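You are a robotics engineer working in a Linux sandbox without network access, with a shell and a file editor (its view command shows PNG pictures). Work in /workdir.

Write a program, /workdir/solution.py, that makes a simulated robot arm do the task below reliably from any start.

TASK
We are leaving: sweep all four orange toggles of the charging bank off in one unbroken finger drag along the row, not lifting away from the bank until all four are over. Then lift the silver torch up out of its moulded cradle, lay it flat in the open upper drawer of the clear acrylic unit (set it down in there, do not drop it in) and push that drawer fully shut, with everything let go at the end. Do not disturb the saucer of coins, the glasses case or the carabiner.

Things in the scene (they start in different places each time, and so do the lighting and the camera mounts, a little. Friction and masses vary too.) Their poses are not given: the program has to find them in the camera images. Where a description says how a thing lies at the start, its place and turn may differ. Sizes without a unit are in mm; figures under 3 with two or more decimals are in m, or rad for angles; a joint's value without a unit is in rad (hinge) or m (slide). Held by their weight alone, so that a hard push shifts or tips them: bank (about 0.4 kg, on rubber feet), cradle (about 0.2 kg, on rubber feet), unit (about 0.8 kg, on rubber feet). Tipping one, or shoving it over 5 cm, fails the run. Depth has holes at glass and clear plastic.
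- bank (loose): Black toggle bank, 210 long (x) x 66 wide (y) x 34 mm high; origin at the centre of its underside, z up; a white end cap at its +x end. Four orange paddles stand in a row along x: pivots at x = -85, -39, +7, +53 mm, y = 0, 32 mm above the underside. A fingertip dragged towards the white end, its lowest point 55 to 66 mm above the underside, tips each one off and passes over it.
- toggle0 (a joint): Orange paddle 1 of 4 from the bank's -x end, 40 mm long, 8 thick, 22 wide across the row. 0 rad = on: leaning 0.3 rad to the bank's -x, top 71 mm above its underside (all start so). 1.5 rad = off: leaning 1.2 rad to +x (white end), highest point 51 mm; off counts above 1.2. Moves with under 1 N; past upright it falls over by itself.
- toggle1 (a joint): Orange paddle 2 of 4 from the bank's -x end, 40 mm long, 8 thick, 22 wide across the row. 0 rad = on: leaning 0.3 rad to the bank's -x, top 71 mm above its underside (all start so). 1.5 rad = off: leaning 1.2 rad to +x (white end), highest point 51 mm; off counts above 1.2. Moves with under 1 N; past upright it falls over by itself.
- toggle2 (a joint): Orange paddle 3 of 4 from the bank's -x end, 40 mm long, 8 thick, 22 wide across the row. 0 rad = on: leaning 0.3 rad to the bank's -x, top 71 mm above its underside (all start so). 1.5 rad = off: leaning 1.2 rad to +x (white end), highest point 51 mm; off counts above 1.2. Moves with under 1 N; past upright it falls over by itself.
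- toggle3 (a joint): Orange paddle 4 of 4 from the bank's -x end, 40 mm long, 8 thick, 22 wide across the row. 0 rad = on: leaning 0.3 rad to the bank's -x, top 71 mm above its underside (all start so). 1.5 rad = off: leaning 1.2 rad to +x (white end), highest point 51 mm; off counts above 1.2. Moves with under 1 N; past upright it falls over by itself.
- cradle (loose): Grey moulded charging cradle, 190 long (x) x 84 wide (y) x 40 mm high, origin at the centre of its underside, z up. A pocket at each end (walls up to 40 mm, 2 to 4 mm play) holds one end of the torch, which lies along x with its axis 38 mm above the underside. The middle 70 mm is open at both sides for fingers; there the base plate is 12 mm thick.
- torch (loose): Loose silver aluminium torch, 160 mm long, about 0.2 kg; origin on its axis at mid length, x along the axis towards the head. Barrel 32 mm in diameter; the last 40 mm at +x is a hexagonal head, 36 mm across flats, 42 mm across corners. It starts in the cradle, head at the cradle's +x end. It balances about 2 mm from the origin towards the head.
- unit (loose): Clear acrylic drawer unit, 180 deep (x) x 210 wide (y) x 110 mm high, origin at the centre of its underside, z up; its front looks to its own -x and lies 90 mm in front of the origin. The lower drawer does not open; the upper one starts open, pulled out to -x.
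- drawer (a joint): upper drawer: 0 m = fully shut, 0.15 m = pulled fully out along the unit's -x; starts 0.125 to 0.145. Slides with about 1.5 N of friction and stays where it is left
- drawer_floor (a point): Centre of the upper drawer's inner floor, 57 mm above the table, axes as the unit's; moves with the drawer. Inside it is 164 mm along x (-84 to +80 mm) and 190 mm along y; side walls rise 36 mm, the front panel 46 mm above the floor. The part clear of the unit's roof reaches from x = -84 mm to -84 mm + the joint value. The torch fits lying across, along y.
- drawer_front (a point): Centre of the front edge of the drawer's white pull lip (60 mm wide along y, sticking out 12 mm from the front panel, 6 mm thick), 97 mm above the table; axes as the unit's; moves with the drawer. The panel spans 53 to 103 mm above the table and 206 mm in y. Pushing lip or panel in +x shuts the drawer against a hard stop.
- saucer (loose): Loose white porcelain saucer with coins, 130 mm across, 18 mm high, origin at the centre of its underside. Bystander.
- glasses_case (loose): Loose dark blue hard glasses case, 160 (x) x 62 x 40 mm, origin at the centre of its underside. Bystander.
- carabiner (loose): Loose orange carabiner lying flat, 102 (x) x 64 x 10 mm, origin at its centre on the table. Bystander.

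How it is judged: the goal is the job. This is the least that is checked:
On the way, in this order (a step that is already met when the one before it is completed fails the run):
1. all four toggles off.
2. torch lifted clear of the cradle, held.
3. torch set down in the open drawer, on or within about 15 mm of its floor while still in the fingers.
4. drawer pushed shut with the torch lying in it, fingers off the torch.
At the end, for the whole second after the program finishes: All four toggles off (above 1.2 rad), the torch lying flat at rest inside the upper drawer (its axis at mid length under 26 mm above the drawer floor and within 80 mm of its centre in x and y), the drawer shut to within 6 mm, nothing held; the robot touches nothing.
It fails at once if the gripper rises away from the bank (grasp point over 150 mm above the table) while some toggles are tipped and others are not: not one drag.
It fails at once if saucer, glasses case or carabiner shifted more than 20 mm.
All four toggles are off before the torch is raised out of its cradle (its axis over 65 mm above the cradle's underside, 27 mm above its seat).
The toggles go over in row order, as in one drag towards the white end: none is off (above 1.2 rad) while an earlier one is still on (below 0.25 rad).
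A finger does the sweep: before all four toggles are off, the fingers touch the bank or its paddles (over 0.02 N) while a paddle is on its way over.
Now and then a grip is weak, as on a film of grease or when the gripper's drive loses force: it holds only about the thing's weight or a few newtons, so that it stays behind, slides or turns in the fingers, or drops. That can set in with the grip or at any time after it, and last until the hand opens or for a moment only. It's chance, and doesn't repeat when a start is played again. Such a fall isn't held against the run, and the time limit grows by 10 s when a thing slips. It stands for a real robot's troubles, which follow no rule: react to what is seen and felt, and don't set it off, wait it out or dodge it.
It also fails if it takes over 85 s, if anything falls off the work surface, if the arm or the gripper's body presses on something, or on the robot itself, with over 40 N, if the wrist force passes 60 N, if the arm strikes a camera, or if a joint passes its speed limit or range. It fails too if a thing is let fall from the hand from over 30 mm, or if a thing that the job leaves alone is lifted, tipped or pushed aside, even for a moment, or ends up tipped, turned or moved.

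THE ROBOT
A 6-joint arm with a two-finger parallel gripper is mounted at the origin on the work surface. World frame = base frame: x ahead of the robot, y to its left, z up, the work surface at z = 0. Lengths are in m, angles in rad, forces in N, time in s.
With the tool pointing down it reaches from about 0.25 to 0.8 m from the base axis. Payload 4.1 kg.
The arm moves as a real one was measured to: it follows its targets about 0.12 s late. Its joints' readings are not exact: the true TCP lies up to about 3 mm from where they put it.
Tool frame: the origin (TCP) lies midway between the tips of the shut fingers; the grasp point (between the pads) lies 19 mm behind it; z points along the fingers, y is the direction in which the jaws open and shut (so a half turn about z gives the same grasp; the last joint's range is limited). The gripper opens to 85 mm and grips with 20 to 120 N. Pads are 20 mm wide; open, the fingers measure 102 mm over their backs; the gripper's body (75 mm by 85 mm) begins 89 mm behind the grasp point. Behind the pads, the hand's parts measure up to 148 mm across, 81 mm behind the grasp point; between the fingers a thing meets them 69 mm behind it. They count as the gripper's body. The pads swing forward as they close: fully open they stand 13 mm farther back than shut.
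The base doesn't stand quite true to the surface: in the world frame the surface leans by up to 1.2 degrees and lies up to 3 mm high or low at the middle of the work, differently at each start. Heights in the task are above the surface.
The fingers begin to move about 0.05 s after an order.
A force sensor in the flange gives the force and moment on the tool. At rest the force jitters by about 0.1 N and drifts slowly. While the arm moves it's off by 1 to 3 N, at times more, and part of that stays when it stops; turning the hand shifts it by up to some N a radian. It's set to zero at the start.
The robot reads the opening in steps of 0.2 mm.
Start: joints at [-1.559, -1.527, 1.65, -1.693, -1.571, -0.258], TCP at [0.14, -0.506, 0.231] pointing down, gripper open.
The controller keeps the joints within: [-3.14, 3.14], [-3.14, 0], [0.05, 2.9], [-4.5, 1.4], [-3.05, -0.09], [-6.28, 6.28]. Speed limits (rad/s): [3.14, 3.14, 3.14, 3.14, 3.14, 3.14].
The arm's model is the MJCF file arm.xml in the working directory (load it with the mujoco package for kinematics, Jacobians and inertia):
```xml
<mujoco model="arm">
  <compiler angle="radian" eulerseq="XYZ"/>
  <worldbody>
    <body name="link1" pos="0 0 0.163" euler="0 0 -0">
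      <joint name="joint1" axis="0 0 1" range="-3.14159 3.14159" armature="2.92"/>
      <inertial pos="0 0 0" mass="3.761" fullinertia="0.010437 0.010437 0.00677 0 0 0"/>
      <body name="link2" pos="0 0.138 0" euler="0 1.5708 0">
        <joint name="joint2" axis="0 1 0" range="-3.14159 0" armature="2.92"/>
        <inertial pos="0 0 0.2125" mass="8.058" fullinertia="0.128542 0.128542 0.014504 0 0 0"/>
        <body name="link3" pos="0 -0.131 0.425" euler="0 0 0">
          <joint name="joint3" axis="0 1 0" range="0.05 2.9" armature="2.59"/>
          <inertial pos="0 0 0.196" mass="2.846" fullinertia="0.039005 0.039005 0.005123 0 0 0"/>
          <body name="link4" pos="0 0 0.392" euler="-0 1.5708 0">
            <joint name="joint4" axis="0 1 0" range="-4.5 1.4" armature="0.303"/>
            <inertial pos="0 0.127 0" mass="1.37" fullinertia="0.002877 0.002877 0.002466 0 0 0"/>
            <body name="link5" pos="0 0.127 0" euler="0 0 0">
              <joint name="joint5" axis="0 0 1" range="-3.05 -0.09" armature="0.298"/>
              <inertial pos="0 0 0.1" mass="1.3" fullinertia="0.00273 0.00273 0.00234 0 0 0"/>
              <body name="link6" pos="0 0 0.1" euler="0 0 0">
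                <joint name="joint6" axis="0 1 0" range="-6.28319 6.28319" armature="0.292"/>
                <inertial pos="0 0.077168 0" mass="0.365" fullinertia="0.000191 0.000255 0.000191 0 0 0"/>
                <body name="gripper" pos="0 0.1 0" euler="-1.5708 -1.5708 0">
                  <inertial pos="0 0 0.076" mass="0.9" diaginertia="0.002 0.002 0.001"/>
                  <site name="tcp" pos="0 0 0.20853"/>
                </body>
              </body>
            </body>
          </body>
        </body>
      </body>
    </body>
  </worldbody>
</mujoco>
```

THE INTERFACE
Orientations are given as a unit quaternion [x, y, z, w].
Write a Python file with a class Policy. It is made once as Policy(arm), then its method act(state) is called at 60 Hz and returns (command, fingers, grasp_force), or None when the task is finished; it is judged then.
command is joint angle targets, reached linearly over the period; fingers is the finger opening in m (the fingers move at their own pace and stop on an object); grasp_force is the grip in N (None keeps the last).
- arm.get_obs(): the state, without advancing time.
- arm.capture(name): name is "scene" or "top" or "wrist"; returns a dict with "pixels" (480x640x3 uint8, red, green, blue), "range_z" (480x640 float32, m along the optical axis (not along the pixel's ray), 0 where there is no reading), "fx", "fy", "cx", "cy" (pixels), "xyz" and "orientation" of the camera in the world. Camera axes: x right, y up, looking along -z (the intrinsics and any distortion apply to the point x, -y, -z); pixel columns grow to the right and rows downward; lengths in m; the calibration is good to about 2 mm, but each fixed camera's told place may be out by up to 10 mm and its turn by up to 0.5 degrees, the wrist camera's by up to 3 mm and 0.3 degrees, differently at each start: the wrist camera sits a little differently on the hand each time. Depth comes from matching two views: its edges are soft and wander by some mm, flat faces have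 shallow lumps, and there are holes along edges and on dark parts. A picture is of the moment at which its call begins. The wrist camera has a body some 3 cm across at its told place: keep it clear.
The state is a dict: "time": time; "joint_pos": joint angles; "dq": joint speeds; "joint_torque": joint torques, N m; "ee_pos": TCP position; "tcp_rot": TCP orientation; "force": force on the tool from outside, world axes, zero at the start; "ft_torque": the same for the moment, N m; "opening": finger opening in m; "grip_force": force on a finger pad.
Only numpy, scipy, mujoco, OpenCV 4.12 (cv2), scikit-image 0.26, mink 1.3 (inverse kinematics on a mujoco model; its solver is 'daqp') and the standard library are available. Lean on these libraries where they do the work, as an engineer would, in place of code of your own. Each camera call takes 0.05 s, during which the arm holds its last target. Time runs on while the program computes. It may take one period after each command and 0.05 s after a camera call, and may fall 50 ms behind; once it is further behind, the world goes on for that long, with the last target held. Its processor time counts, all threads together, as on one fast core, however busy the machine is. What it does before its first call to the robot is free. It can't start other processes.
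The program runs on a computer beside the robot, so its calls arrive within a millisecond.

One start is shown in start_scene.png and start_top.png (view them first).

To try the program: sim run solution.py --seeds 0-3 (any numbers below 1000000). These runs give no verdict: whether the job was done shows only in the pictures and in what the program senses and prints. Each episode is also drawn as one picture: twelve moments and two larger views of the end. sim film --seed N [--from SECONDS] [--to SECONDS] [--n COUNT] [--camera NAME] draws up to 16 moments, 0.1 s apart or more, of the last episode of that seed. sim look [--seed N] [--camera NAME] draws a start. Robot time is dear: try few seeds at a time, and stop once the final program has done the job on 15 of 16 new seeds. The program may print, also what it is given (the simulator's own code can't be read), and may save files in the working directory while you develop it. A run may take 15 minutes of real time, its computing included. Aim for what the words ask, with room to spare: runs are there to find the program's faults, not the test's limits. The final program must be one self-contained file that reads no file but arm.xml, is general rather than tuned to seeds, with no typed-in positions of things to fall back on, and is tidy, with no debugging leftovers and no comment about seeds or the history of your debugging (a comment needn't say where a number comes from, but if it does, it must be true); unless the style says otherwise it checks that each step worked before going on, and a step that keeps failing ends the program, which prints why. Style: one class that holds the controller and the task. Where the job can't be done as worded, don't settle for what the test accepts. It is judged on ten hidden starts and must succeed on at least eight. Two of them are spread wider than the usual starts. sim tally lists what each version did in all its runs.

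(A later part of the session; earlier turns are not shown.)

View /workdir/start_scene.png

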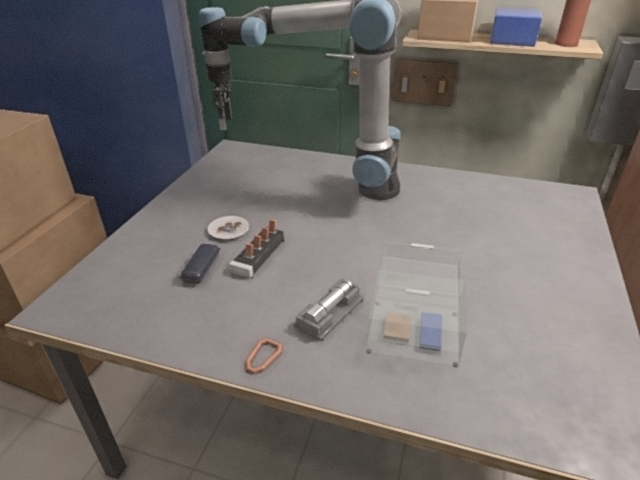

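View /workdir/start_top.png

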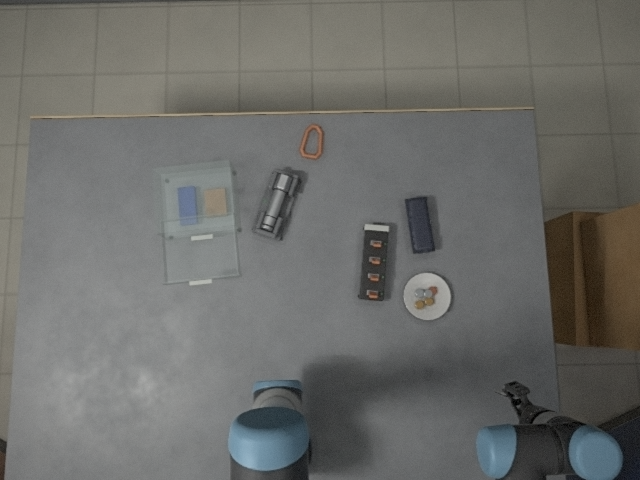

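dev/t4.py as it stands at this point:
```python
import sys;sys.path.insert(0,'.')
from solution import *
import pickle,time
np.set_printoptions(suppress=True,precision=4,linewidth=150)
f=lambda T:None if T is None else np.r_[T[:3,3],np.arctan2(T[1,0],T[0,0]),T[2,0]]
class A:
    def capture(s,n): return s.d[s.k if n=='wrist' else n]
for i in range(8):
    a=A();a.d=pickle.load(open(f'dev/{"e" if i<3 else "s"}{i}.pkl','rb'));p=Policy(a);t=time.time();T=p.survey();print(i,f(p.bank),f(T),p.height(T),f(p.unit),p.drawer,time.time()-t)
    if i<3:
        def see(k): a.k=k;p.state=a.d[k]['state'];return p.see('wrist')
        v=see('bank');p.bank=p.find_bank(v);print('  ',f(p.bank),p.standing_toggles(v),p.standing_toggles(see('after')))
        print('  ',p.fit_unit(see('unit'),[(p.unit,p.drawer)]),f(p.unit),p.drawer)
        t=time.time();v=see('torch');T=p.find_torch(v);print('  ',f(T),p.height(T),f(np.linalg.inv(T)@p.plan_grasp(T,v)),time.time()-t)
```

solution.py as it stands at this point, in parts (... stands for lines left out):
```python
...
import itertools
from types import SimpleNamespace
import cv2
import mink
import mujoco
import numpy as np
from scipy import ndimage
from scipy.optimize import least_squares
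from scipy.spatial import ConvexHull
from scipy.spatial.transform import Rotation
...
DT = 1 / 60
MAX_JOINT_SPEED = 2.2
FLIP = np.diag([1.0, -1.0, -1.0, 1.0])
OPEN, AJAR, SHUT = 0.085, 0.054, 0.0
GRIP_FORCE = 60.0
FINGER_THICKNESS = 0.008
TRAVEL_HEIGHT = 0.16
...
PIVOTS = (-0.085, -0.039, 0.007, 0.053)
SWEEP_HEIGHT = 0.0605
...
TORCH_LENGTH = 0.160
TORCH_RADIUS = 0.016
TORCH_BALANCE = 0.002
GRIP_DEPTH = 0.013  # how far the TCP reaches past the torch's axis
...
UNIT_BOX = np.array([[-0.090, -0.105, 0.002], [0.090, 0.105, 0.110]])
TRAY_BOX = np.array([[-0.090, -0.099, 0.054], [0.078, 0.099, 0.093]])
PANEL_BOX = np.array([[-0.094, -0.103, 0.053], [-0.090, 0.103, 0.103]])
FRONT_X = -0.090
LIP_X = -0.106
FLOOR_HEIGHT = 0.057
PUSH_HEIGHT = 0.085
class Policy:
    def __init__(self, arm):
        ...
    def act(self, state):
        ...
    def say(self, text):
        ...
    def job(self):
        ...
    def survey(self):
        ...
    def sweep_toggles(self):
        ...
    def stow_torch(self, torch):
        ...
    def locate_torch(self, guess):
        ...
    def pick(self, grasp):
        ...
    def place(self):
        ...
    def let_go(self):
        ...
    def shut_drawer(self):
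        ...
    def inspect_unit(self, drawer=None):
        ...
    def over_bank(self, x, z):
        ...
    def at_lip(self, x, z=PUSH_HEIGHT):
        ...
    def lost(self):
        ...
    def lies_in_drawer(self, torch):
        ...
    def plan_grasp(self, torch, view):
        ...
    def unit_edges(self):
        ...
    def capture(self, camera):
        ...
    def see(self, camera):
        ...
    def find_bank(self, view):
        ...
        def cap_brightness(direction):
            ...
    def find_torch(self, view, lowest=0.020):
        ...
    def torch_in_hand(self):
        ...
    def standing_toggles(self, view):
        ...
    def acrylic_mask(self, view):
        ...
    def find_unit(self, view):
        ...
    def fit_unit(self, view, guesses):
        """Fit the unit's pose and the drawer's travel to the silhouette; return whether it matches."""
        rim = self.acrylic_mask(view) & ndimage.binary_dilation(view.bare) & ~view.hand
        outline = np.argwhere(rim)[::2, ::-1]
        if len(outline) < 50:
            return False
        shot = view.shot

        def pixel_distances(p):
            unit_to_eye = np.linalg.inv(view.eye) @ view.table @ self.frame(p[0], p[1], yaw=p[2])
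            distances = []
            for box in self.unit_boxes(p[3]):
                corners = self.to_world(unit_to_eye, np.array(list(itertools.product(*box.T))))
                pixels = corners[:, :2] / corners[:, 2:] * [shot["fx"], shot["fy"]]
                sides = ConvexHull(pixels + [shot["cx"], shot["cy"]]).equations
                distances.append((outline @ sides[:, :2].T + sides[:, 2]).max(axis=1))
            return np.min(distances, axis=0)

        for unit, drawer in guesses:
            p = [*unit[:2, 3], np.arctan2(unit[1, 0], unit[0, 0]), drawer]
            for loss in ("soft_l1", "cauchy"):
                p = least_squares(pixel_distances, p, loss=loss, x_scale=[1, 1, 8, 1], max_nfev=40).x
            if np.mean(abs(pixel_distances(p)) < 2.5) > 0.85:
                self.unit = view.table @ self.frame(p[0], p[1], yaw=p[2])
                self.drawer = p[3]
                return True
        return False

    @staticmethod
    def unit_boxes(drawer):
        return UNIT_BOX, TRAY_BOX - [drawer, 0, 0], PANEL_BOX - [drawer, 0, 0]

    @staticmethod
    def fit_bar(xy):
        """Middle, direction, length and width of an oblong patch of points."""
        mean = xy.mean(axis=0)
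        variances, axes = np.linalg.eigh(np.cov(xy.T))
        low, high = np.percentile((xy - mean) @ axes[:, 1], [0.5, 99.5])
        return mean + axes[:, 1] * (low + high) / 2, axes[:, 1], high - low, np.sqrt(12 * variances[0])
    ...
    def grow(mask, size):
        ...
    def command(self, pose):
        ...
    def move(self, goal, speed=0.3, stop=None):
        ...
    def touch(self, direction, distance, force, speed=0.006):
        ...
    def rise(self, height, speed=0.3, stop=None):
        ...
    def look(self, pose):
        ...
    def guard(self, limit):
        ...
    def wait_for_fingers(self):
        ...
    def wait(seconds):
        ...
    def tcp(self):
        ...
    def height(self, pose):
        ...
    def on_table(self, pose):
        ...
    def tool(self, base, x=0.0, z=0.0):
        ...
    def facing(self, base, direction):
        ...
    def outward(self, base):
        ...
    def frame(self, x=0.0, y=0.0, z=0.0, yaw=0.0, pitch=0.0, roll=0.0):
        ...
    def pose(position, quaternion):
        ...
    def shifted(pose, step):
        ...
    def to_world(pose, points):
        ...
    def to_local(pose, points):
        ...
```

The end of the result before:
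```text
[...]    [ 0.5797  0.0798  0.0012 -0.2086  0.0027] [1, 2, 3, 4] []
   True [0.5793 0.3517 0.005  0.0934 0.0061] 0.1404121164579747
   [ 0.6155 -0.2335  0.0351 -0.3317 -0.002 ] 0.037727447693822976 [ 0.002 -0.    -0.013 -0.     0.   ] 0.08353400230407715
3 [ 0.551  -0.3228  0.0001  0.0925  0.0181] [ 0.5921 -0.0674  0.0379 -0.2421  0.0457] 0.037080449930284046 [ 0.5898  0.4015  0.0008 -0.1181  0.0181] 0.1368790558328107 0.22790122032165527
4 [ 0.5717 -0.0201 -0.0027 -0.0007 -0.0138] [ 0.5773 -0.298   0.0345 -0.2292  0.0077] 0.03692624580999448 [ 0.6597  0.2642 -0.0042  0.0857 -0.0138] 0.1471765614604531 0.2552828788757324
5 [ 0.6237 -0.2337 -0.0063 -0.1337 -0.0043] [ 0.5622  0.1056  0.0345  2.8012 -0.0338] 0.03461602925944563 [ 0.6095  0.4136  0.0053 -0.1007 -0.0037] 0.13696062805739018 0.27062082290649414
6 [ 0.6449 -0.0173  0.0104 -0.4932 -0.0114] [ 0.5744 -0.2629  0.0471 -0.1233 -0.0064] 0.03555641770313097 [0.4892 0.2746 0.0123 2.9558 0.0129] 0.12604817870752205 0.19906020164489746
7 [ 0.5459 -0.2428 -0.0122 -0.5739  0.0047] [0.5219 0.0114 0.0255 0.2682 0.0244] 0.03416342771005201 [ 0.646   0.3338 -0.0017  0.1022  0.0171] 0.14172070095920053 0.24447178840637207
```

```bash
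cd /workdir; python - <<'E'
s=open('solution.py').read()
a=s.index("        for unit, drawer in guesses:"); b=s.index("    @staticmethod\n    def unit_boxes")
s=s[:a]+'''        def refine(unit, drawer):
            p = [*unit[:2, 3], np.arctan2(unit[1, 0], unit[0, 0]), drawer]
            for loss in ("soft_l1", "cauchy"):
                fit = least_squares(pixel_distances, p, loss=loss, x_scale=[1, 1, 8, 1], max_nfev=40)
                p = fit.x
            return fit

        best = min(itertools.starmap(refine, guesses), key=lambda fit: fit.cost)
        if np.mean(abs(best.fun) < 2.5) < 0.85:
            return False
        x, y, yaw, self.drawer = best.x
        self.unit = view.table @ self.frame(x, y, yaw=yaw)
        return True

'''+s[b:]
open('solution.py','w').write(s)
E
python dev/t4.py | grep -v '^ '; cat solution.py dev/wrap.py > dev/dbg.py; sim run dev/dbg.py --seeds 0-3
```

```text
0 [ 0.5319  0.0866  0.0056 -0.5454 -0.0094] [ 0.602  -0.0984  0.0383  0.181  -0.0201] 0.0352434009694095 [ 0.5883  0.4303  0.0098  0.0482 -0.0026] 0.138729417579383 0.16651058197021484
1 [ 0.564  -0.2284 -0.0051 -0.0301 -0.0195] [ 0.6009  0.1603  0.0311 -0.08   -0.0941] 0.0349036389368373 [ 0.6288  0.3888 -0.0031 -0.1609 -0.02  ] 0.13156190698546918 0.19263195991516113
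2 [ 0.5949  0.0835  0.0129 -0.2113  0.003 ] [ 0.6302 -0.2291  0.0459 -0.3633  0.0036] 0.037533925383297785 [0.5867 0.3506 0.0169 0.0889 0.0076] 0.14094316734786544 0.25477099418640137
3 [ 0.551  -0.3228  0.0001  0.0925  0.0181] [ 0.5921 -0.0674  0.0379 -0.2421  0.0457] 0.037080449930284046 [ 0.5898  0.4015  0.0008 -0.1181  0.0181] 0.1368790558328107 0.25710582733154297
4 [ 0.5717 -0.0201 -0.0027 -0.0007 -0.0138] [ 0.5773 -0.298   0.0345 -0.2292  0.0077] 0.03692624580999448 [ 0.6597  0.2642 -0.0042  0.0857 -0.0138] 0.1471765614604531 0.23676180839538574
5 [ 0.6237 -0.2337 -0.0063 -0.1337 -0.0043] [ 0.5622  0.1056  0.0345  2.8012 -0.0338] 0.03461602925944563 [ 0.6095  0.4136  0.0053 -0.1007 -0.0037] 0.13696062805739018 0.23589491844177246
6 [ 0.6449 -0.0173  0.0104 -0.4932 -0.0114] [ 0.5744 -0.2629  0.0471 -0.1233 -0.0064] 0.03555641770313097 [ 0.6187  0.2664  0.0106 -0.173  -0.013 ] 0.131040199094635 0.1956624984741211
7 [ 0.5459 -0.2428 -0.0122 -0.5739  0.0047] [0.5219 0.0114 0.0255 0.2682 0.0244] 0.03416342771005201 [ 0.646   0.3338 -0.0017  0.1022  0.0171] 0.14172070095920053 0.15722060203552246
seed 0: ran (44.99 s, 0.28 s of it while the program computed)
  peaks (forces smoothed over 0.04 s; joint_speed as a share of its limit): {'wrist_N': 9.96, 'joint_speed': 0.45}
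  printed:
    tag 383397
    [0.0 s]   torch [ 0.602  -0.0984  0.0383  0.181  -0.0201] h=0.0352 inunit=
    [0.0 s]   unit True [ 0.5883  0.4303  0.0098  0.0482 -0.0026] j=0.1387
    [8.7 s] All four toggles are off
    [11.8 s]   unit True [ 0.5813  0.4245  0.0091  0.0665 -0.0026] j=0.1374
    [13.9 s]   torch [ 0.5916 -0.1058  0.0415  0.1811  0.0018] h=0.038 inunit=[-0.0251 -0.5295  0.0377  0.1147  0.0032]
    [18.0 s] The torch is not set down in the drawer; looking for it
    [18.5 s]   torch [ 0.591  -0.1065  0.0414  0.1844 -0.0002] h=0.038 inunit=[-0.0257 -0.5301  0.0375  0.1179  0.0013]
    [22.6 s] The torch is not set down in the drawer; looking for it
    [23.1 s]   torch [ 0.5915 -0.107   0.0414  0.1826 -0.0028] h=0.038 inunit=[-0.0253 -0.5307  0.0376  0.1161 -0.0013]
    [29.1 s]   held [-0.0006  0.     -0.0127  0.     -0.0075] op=0.0277 grip=60.3
    [29.8 s]   held [-0.0006  0.     -0.0127  0.     -0.0069] op=0.0277 grip=60.3
    [30.6 s]   held [-0.0006  0.     -0.0126  0.     -0.0093] op=0.0277 grip=60.3
    [32.1 s]   touch after 5.0 mm, peak 2.7 N
    [34.3 s]   unit True [ 0.5813  0.4247  0.009   0.0661 -0.0029] j=0.1373
    [34.3 s]   torch [0.4258 0.4128 0.0836 1.6345 0.0255] h=0.0741 inunit=[-0.1561 -0.0008  0.0741  1.5685  0.0155]
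    [34.3 s] The torch lies in the drawer
    [41.7 s]   touch after 5.0 mm, peak 4.0 N
    [43.5 s]   unit True [ 0.5815  0.4248  0.0091  0.0668 -0.0028] j=0.0011
    [43.5 s] The drawer is shut
seed 1: ran (35.13 s, 0.37 s of it while the program computed)
  peaks (forces smoothed over 0.04 s; joint_speed as a share of its limit): {'wrist_N': 7.6, 'joint_speed': 0.44}
  printed:
    tag 381592
    [0.0 s]   torch [ 0.6009  0.1603  0.0311 -0.08   -0.0941] h=0.0349 inunit=
    [0.0 s]   unit True [ 0.6288  0.3888 -0.0031 -0.1609 -0.02  ] j=0.1316
    [8.1 s] All four toggles are off
    [11.1 s]   unit True [ 0.6393  0.3729 -0.0024 -0.1524 -0.0165] j=0.1356
    [13.0 s]   torch [ 0.6058  0.1463  0.0366 -0.0565 -0.0156] h=0.0379 inunit=[ 0.0006 -0.2293  0.038   0.0959  0.0013]
    [18.4 s]   held [-0.001   0.     -0.0129  0.     -0.0063] op=0.0279 grip=60.8
    [19.1 s]   held [-0.001   0.     -0.0129  0.     -0.004 ] op=0.0279 grip=60.7
    [19.9 s]   held [-0.001   0.     -0.0129  0.     -0.0058] op=0.0279 grip=60.7
    [21.3 s]   touch after 4.3 mm, peak 3.1 N
    [23.5 s]   unit True [ 0.6391  0.3729 -0.0024 -0.1515 -0.0165] j=0.1355
    [23.5 s]   torch [0.4842 0.3963 0.0746 1.4039 0.0178] h=0.0744 inunit=[-0.158  -0.0006  0.0744  1.5557  0.0225]
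    [23.5 s] The torch lies in the drawer
    [31.9 s]   touch after 11.0 mm, peak 2.8 N
    [33.7 s]   unit True [ 0.6438  0.3723 -0.0025 -0.1522 -0.0164] j=0.0016
    [33.7 s] The drawer is shut
seed 2: ran (36.07 s, 0.35 s of it while the program computed)
  peaks (forces smoothed over 0.04 s; joint_speed as a share of its limit): {'wrist_N': 7.55, 'joint_speed': 0.44}
  printed:
    tag 369674
    [0.0 s]   torch [ 0.6302 -0.2291  0.0459 -0.3633  0.0036] h=0.0375 inunit=
    [0.0 s]   unit True [0.5867 0.3506 0.0169 0.0889 0.0076] j=0.1409
    [8.8 s] All four toggles are off
    [11.5 s]   unit True [0.5823 0.3467 0.0049 0.0942 0.0076] j=0.1404
    [14.0 s]   torch [ 0.6157 -0.2336  0.0351 -0.3288 -0.0034] h=0.0377 inunit=[-0.021  -0.5804  0.0379 -0.4231 -0.005 ]
    [20.3 s]   held [-0.0012  0.     -0.0128  0.     -0.0075] op=0.0279 grip=60.9
    [21.1 s]   held [-0.0012  0.     -0.0128  0.     -0.0091] op=0.0279 grip=61.0
    [21.9 s]   held [-0.0012  0.     -0.0129  0.     -0.0094] op=0.0279 grip=61.0
    [23.4 s]   touch after 4.6 mm, peak 2.7 N
    [25.5 s]   unit True [0.5823 0.3468 0.0049 0.0943 0.0078] j=0.1404
    [25.5 s]   torch [0.4259 0.3313 0.0775 1.6607 0.0198] h=0.0738 inunit=[-0.1566  0.0003  0.0738  1.5662  0.0066]
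    [25.5 s] The torch lies in the drawer
    [32.8 s]   touch after 3.8 mm, peak 4.7 N
    [34.6 s]   unit True [0.5824 0.3469 0.005  0.0935 0.0078] j=0.0012
    [34.6 s] The drawer is shut
seed 3: ran (37.49 s, 0.44 s of it while the program computed)
  peaks (forces smoothed over 0.04 s; joint_speed as a share of its limit): {'wrist_N': 9.2, 'joint_speed': 0.45}
  printed:
    tag 361547
    [0.0 s]   torch [ 0.5914 -0.0663  0.0364 -0.2535 -0.0076] h=0.0356 inunit=
    [0.0 s]   unit True [ 0.5896  0.4005  0.0008 -0.1215  0.0181] j=0.1367
    [8.0 s] All four toggles are off
    [11.3 s]   unit True [ 0.589   0.4046  0.0059 -0.1087  0.0176] j=0.1363
    [13.4 s]   torch [ 0.5848 -0.0618  0.0402 -0.2563  0.0158] h=0.0376 inunit=[ 0.047  -0.4638  0.0365 -0.1475 -0.0007]
    [19.2 s]   held [-0.0024  0.     -0.0114  0.     -0.0088] op=0.0274 grip=59.9
    [20.0 s]   held [-0.0024  0.     -0.0114  0.     -0.0078] op=0.0274 grip=59.9
    [20.7 s]   held [-0.0024  0.     -0.0114  0.     -0.008 ] op=0.0274 grip=59.9
    [22.6 s]   touch after 7.2 mm, peak 3.0 N
    [24.8 s]   unit False [ 0.589   0.4046  0.0059 -0.1087  0.0176] j=0.1363
    [25.8 s]   unit True [ 0.5887  0.4044  0.0064 -0.1107  0.0176] j=0.1362
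    [25.8 s]   torch [0.4326 0.4214 0.0773 1.4615 0.0316] h=0.0737 inunit=[-0.1557  0.0002  0.0737  1.5717  0.0249]
    [25.8 s] The torch lies in the drawer
    [34.2 s]   touch after 11.0 mm, peak 3.1 N
    [36.1 s]   unit True [ 0.5928  0.4043  0.0061 -0.1104  0.0177] j=-0.0009
    [36.1 s] The drawer is shut
seed 0 drawn, picture: /workdir/pics/film_15_0.png
seed 1 drawn, picture: /workdir/pics/film_15_1.png
seed 2 drawn, picture: /workdir/pics/film_15_2.png
seed 3 drawn, picture: /workdir/pics/film_15_3.png
4 run
```

View /workdir/pics/film_15_0.png

```bash
cd /workdir; cat > dev/lg.py <<'E'
import pickle,sys,numpy as np
np.set_printoptions(suppress=True,precision=2,linewidth=170,threshold=99999)
S,L=pickle.load(open(f'dev/r_{sys.argv[1]}.pkl','rb'));a,b,k=map(float,sys.argv[2:5])
print((L*[1,1e3,1e3,1e3,1,1,1,1e3,1,1e3,1,1,1])[(L[:,0]>a)&(L[:,0]<b)][::int(k),:10])
E
python dev/lg.py 383397 15.4 17.2 3;  python dev/lg.py 383397 20 21.6 4; python dev/lg.py 383397 24.6 27 5; python dev/lg.py 381592 28.8 32.2 6
python - <<'E'
import pickle,cv2,numpy as np
S,L=pickle.load(open('dev/r_361547.pkl','rb'))
X=[]
for c,s,st in [S[5],S[-3],S[-1]]:
    h=cv2.applyColorMap(np.clip(s['range_z']*500,0,255).astype('u1'),cv2.COLORMAP_TURBO);h[s['range_z']==0]=0
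    X.append(np.vstack([s['pixels'][...,::-1],h]))
cv2.imwrite('dev/a.png',np.hstack(X))
E
```

View /workdir/dev/a.png

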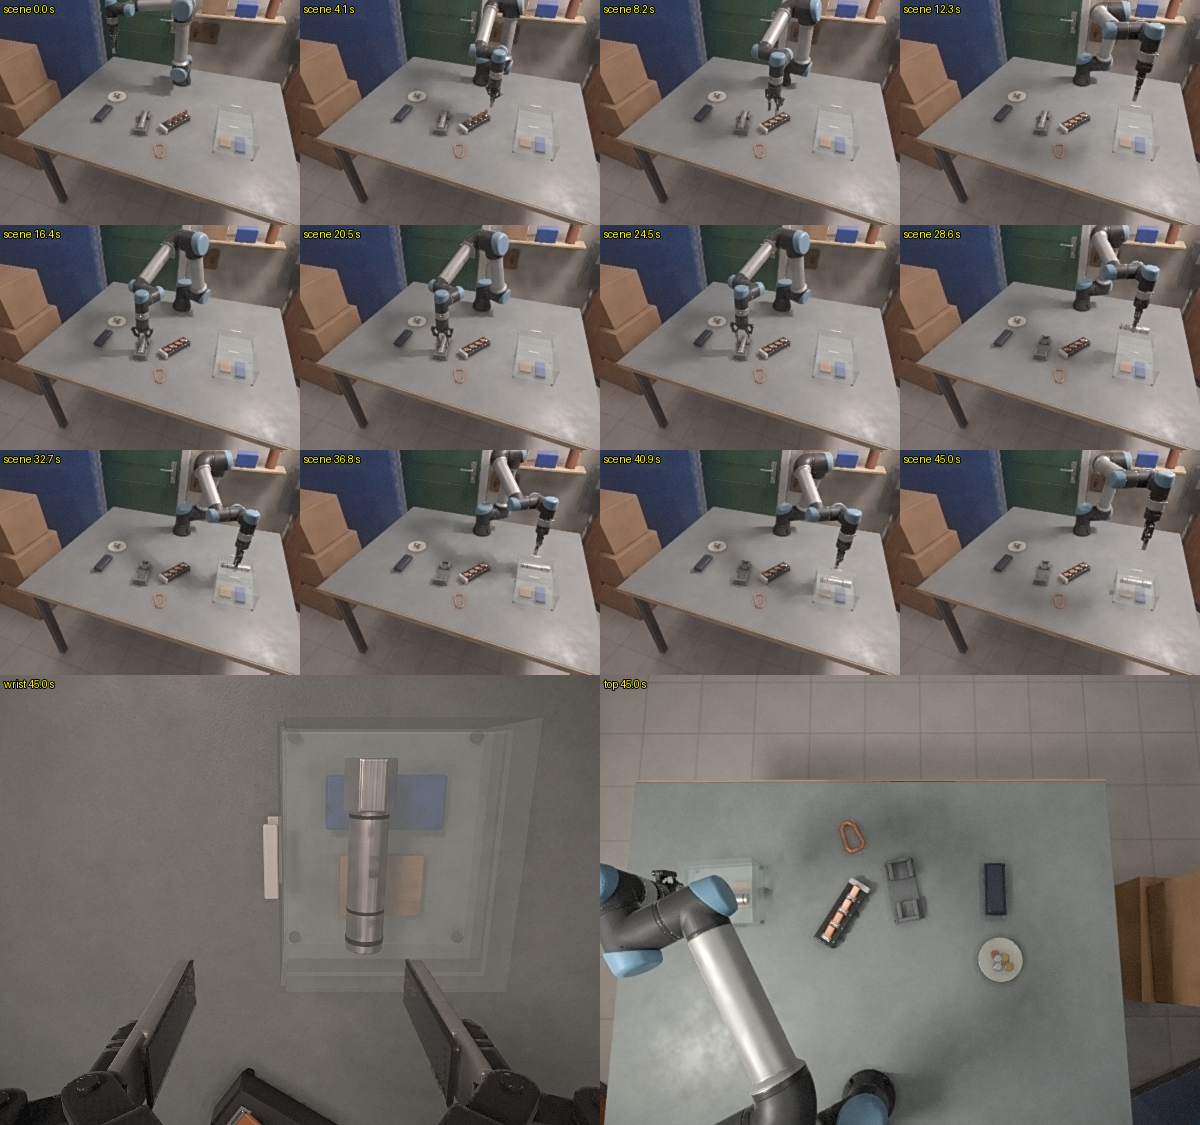

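```text
[[  15.42  593.56 -105.69   55.63   -9.84   -5.85    0.53   53.97    0.     54.  ]
 [  15.47  593.52 -105.59   50.17   -9.34   -5.53   -0.3    53.97    0.     54.  ]
 [  15.52  593.5  -105.52   45.31   -9.88   -6.04   -0.08   53.97    0.     54.  ]
 [  15.57  593.49 -105.46   41.16   -8.66   -5.7    -0.09   53.97    0.     54.  ]
 [  15.62  593.47 -105.4    37.56   -8.1    -5.67    0.43   53.97    0.     54.  ]
 [  15.67  593.45 -105.35   34.66   -8.72   -5.48   -0.66   53.97    0.     54.  ]
 [  15.72  593.47 -105.33   32.45   -8.72   -5.23    0.16   53.97    0.     54.  ]
 [  15.77  593.44 -105.3    30.78   -9.15   -5.65   -0.02   53.97    0.     54.  ]
 [  15.82  593.44 -105.27   29.7    -9.43   -5.58    0.02   53.97    0.     54.  ]
 [  15.87  593.46 -105.27   29.06   -9.52   -5.11    0.01   53.97    0.      0.  ]
 [  15.92  593.48 -105.28   28.75   -9.5    -5.42   -0.06   52.63    0.      0.  ]
 [  15.97  593.49 -105.28   28.61   -9.24   -5.13   -0.09   45.49    0.      0.  ]
 [  16.02  593.51 -105.28   28.57   -9.43   -5.14    0.02   38.13    0.      0.  ]
 [  16.07  593.52 -105.24   28.55  -10.41  -10.48   10.45   30.77   15.13    0.  ]
 [  16.12  593.87 -105.44   29.09  -10.44   -5.07    5.95   27.65   61.08    0.  ]
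 [  16.17  593.86 -105.44   29.08  -10.26   -5.19    6.55   27.65   61.08    0.  ]
 [  16.22  593.85 -105.44   29.08  -10.43   -5.13    6.61   27.65   61.08    0.  ]
 [  16.27  593.85 -105.44   29.04   -8.7    -5.99    3.9    27.65   61.11    0.  ]
 [  16.32  593.86 -105.45   29.01   -9.82   -5.21    4.94   27.65   61.19    0.  ]
 [  16.37  593.61 -105.34   28.71   -9.04   -6.04    1.04   31.22   10.64    0.  ]
 [  16.42  593.61 -105.36   28.71   -8.83   -6.2    -0.24   31.22   10.      0.  ]
 [  16.47  593.49 -105.31   28.84   -9.47   -5.86   -0.87   31.44    7.53    0.  ]
 [  16.52  593.43 -105.31   29.44   -9.32   -5.51   -0.71   31.44    7.45    0.  ]
 [  16.57  593.4  -105.34   30.73   -8.99   -5.43   -1.16   31.44    7.27    0.  ]
 [  16.62  593.37 -105.37   32.87   -9.37   -6.11   -1.35   31.44    7.      0.  ]
 [  16.67  593.35 -105.42   35.97   -9.18   -5.61   -1.12   31.44    6.62    0.  ]
 [  16.72  593.38 -105.47   40.13   -9.31   -5.     -1.5    31.44    6.16    0.  ]
 [  16.77  593.42 -105.54   45.35   -9.59   -5.94    0.49   30.33    4.06    0.  ]
 [  16.82  593.62 -105.66   51.75   -9.11   -4.54    6.85   23.64    6.63    0.  ]
 [  16.87  593.72 -105.76   58.96   -8.85   -5.84   -0.37   11.6     0.     54.  ]
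 [  16.92  593.85 -105.93   65.21   -9.06   -5.56    0.99   10.93    0.     54.  ]
 [  16.97  593.96 -106.     68.82   -9.66   -5.94    0.73   18.51    0.     54.  ]
 [  17.02  593.84 -105.98   70.38   -9.13   -5.39    0.44   25.87    0.     54.  ]
 [  17.07  593.72 -105.96   70.99   -9.13   -5.61    0.13   33.45    0.     54.  ]
 [  17.12  593.65 -105.93   71.23   -9.06   -5.29    0.35   40.81    0.     54.  ]
 [  17.17  593.61 -105.91   71.32   -9.27   -5.49    0.34   48.39    0.     54.  ]]
[[  20.02  592.97 -106.22   48.35   -9.34   -5.25   -0.87   53.97    0.     54.  ]
 [  20.08  592.94 -106.13   42.34   -9.5    -5.28   -0.76   53.97    0.     54.  ]
 [  20.15  592.9  -106.05   37.42   -8.76   -6.22    0.2    53.97    0.     54.  ]
 [  20.22  592.89 -106.     33.7    -9.67   -5.84    0.07   53.97    0.     54.  ]
 [  20.28  592.87 -105.96   31.13   -9.58   -6.07    0.09   53.97    0.     54.  ]
 [  20.35  592.86 -105.94   29.56   -9.27   -5.69   -0.06   53.97    0.     54.  ]
 [  20.42  592.87 -105.92   28.79   -9.09   -5.72    0.18   53.97    0.      0.  ]
 [  20.48  592.91 -105.94   28.51   -8.84   -5.68   -0.15   47.95    0.      0.  ]
 [  20.55  592.92 -105.94   28.42   -8.97   -5.75   -0.17   38.13    0.      0.  ]
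 [  20.62  593.05 -106.02   28.59  -13.38   -5.02   14.15   28.77   45.52    0.  ]
 [  20.68  593.26 -106.09   28.91   -9.77   -5.79    6.53   27.65   61.11    0.  ]
 [  20.75  593.26 -106.09   28.92   -9.69   -5.59    6.31   27.65   61.11    0.  ]
 [  20.82  593.26 -106.09   28.85   -9.02   -5.71    4.83   27.65   61.2     0.  ]
 [  20.88  593.05 -106.     28.61   -9.11   -5.97    0.57   31.     11.92    0.  ]
 [  20.95  593.02 -106.     28.56   -8.69   -5.54    0.09   31.     11.86    0.  ]
 [  21.02  592.87 -105.94   28.79   -9.41   -5.53   -1.13   31.     11.72    0.  ]
 [  21.08  592.79 -105.96   29.98   -9.06   -6.25   -1.51   31.     11.46    0.  ]
 [  21.15  592.75 -106.     32.54   -8.77   -5.5    -1.5    31.     10.92    0.  ]
 [  21.22  592.74 -106.06   36.77   -8.13   -6.21   -1.11   31.     10.1     0.  ]
 [  21.28  592.77 -106.14   42.85   -9.38   -4.38    0.64   30.33   12.      0.  ]
 [  21.35  593.22 -106.3    51.17   -9.7    -4.01   13.45   23.64   12.96    0.  ]
 [  21.42  593.28 -106.47   60.49   -9.4    -4.73    0.77    7.58    0.     54.  ]
 [  21.48  593.35 -106.65   66.77   -9.29   -5.56    1.03   15.83    0.     54.  ]
 [  21.55  593.24 -106.64   69.15   -9.73   -5.01    0.13   25.87    0.     54.  ]]
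[[  24.62  593.4  -106.67   43.73   -8.89   -5.06    0.01   53.97    0.     54.  ]
 [  24.7   593.33 -106.58   37.44   -9.71   -5.41   -0.63   53.97    0.     54.  ]
 [  24.78  593.35 -106.54   33.02   -9.77   -5.23    0.02   53.97    0.     54.  ]
 [  24.87  593.28 -106.47   30.25   -9.33   -5.6    -0.32   53.97    0.     54.  ]
 [  24.95  593.28 -106.46   28.94   -8.98   -5.66   -0.22   53.97    0.      0.  ]
 [  25.03  593.32 -106.46   28.53   -8.94   -5.32    0.     47.95    0.      0.  ]
 [  25.12  593.34 -106.48   28.44   -9.27   -6.05    0.14   35.68    0.      0.  ]
 [  25.2   593.69 -106.64   28.96  -10.35   -5.33    5.83   27.65   61.11    0.  ]
 [  25.28  593.67 -106.63   28.94  -10.33   -5.72    6.29   27.65   61.12    0.  ]
 [  25.37  593.68 -106.63   28.94  -10.43   -5.35    5.97   27.65   61.12    0.  ]
 [  25.45  593.67 -106.62   28.93  -10.14   -5.43    6.02   27.65   61.11    0.  ]
 [  25.53  593.62 -106.6    29.02   -8.69   -5.72    1.56   27.65   60.69    0.  ]
 [  25.62  593.17 -106.44   29.58   -8.96   -5.63   -3.13   27.65   60.34    0.  ]
 [  25.7   593.06 -106.45   32.44   -9.68   -5.87   -2.35   27.65   60.34    0.  ]
 [  25.78  593.06 -106.52   38.     -9.05   -4.87   -2.94   27.65   60.34    0.  ]
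 [  25.87  593.09 -106.64   46.4    -9.05   -5.56   -3.06   27.65   60.34    0.  ]
 [  25.95  593.16 -106.82   57.46   -8.84   -5.45   -2.4    27.65   60.34    0.  ]
 [  26.03  593.25 -107.04   70.72   -9.14   -6.01   -2.38   27.65   60.34    0.  ]
 [  26.12  593.34 -107.28   85.43   -8.9    -6.16   -2.42   27.65   60.34    0.  ]
 [  26.2   593.43 -107.52  100.76   -9.87   -6.19   -3.53   27.65   60.34    0.  ]
 [  26.28  593.49 -107.75  115.79   -9.61   -4.9    -2.28   27.65   60.34    0.  ]
 [  26.37  593.53 -107.96  129.61   -9.25   -6.51   -1.77   27.65   60.35    0.  ]
 [  26.45  593.55 -108.13  141.46   -8.93   -5.72   -2.22   27.65   60.35    0.  ]
 [  26.53  593.54 -108.26  150.78   -8.9    -5.17   -2.28   27.65   60.35    0.  ]
 [  26.62  593.52 -108.34  157.26   -9.57   -5.34   -2.23   27.65   60.35    0.  ]
 [  26.7   593.49 -108.38  161.02   -9.29   -5.06   -2.17   27.65   60.35    0.  ]
 [  26.78  593.44 -108.39  162.61   -8.86   -6.13   -2.21   27.65   60.35    0.  ]
 [  26.87  593.38 -108.22  163.04   -9.46   -5.93   -2.59   27.65   60.35    0.  ]
 [  26.95  593.06 -107.44  163.12   -9.3    -6.15   -2.68   27.65   60.35    0.  ]]
[[ 28.82 507.81 393.26  84.73  -5.88   8.69   0.79  -0.     0.78   0.  ]
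 [ 28.92 511.88 392.64  84.66  -6.03   8.33   0.56  -0.     0.78   0.  ]
 [ 29.02 515.17 392.13  84.6   -5.59   8.48   0.93  -0.     0.77   0.  ]
 [ 29.12 517.72 391.74  84.55  -5.57   8.9    0.55  -0.     0.76   0.  ]
 [ 29.22 519.57 391.46  84.54  -6.21   8.56   0.78  -0.     0.76   0.  ]
 [ 29.32 520.77 391.27  84.51  -6.1    8.27   0.84  -0.     0.76   0.  ]
 [ 29.42 521.46 391.18  84.52  -6.24   8.71   0.88  -0.     0.76   0.  ]
 [ 29.52 521.73 391.15  84.5   -6.02   8.53   1.09  -0.     0.75   0.  ]
 [ 29.62 521.81 391.12  84.51  -6.19   8.39   0.92  -0.     0.76   0.  ]
 [ 29.72 521.82 391.13  84.52  -5.96   8.59   1.07  -0.     0.76   0.  ]
 [ 29.82 521.97 391.1   84.5   -6.27   8.49   0.62  -0.     0.77   0.  ]
 [ 29.92 522.45 391.02  84.5   -5.93   8.13   1.19  -0.     0.76   0.  ]
 [ 30.02 523.03 390.94  84.49  -6.29   8.39   0.45  -0.     0.76   0.  ]
 [ 30.12 523.62 390.84  84.47  -6.39   8.43   1.    -0.     0.76   0.  ]
 [ 30.22 524.2  390.75  84.46  -6.18   8.82   0.81  -0.     0.76   0.  ]
 [ 30.32 524.79 390.67  84.45  -6.41   8.75   0.89  -0.     0.77   0.  ]
 [ 30.42 525.39 390.57  84.43  -5.76   8.96   0.57  -0.     0.76   0.  ]
 [ 30.52 525.98 390.49  84.43  -5.75   8.63   0.53  -0.     0.76   0.  ]
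 [ 30.62 526.58 390.4   84.43  -5.87   8.46   1.07  -0.     0.76   0.  ]
 [ 30.72 527.18 390.3   84.42  -5.75   9.     0.86  -0.     0.76   0.  ]
 [ 30.82 527.76 390.21  84.4   -5.93   8.42   0.75  -0.     0.76   0.  ]
 [ 30.92 528.36 390.12  84.4   -5.69   8.16   0.96  -0.     0.91   0.  ]
 [ 31.02 528.75 390.14  84.38  -8.16   9.19   1.57  -0.     1.88   0.  ]
 [ 31.12 529.3  390.15  84.37  -8.2    9.73   1.39  -0.     1.92   0.  ]
 [ 31.22 529.88 390.09  84.36  -8.17  10.17   1.87  -0.     1.92   0.  ]
 [ 31.32 530.47 390.03  84.36  -8.17  10.21   1.73  -0.     1.93   0.  ]
 [ 31.42 531.07 389.94  84.34  -7.81   9.96   1.82  -0.     1.93   0.  ]
 [ 31.52 531.66 389.85  84.34  -8.1    9.8    2.07  -0.     1.93   0.  ]
 [ 31.62 532.26 389.76  84.34  -8.48  10.3    1.48  -0.     1.93   0.  ]
 [ 31.72 532.84 389.67  84.32  -8.59   9.91   1.46  -0.     1.93   0.  ]
 [ 31.82 532.78 389.72  84.35  -6.21  10.43   0.78  -0.     0.73   0.  ]
 [ 31.92 532.7  389.67  84.36  -4.89  10.37   0.02  -0.     0.25   0.  ]
 [ 32.02 530.71 389.81  84.32  -3.07   9.47  -0.12   0.     0.     0.  ]
 [ 32.12 521.85 391.17  84.44  -4.15   9.48  -0.68   0.     0.     0.  ]]
```

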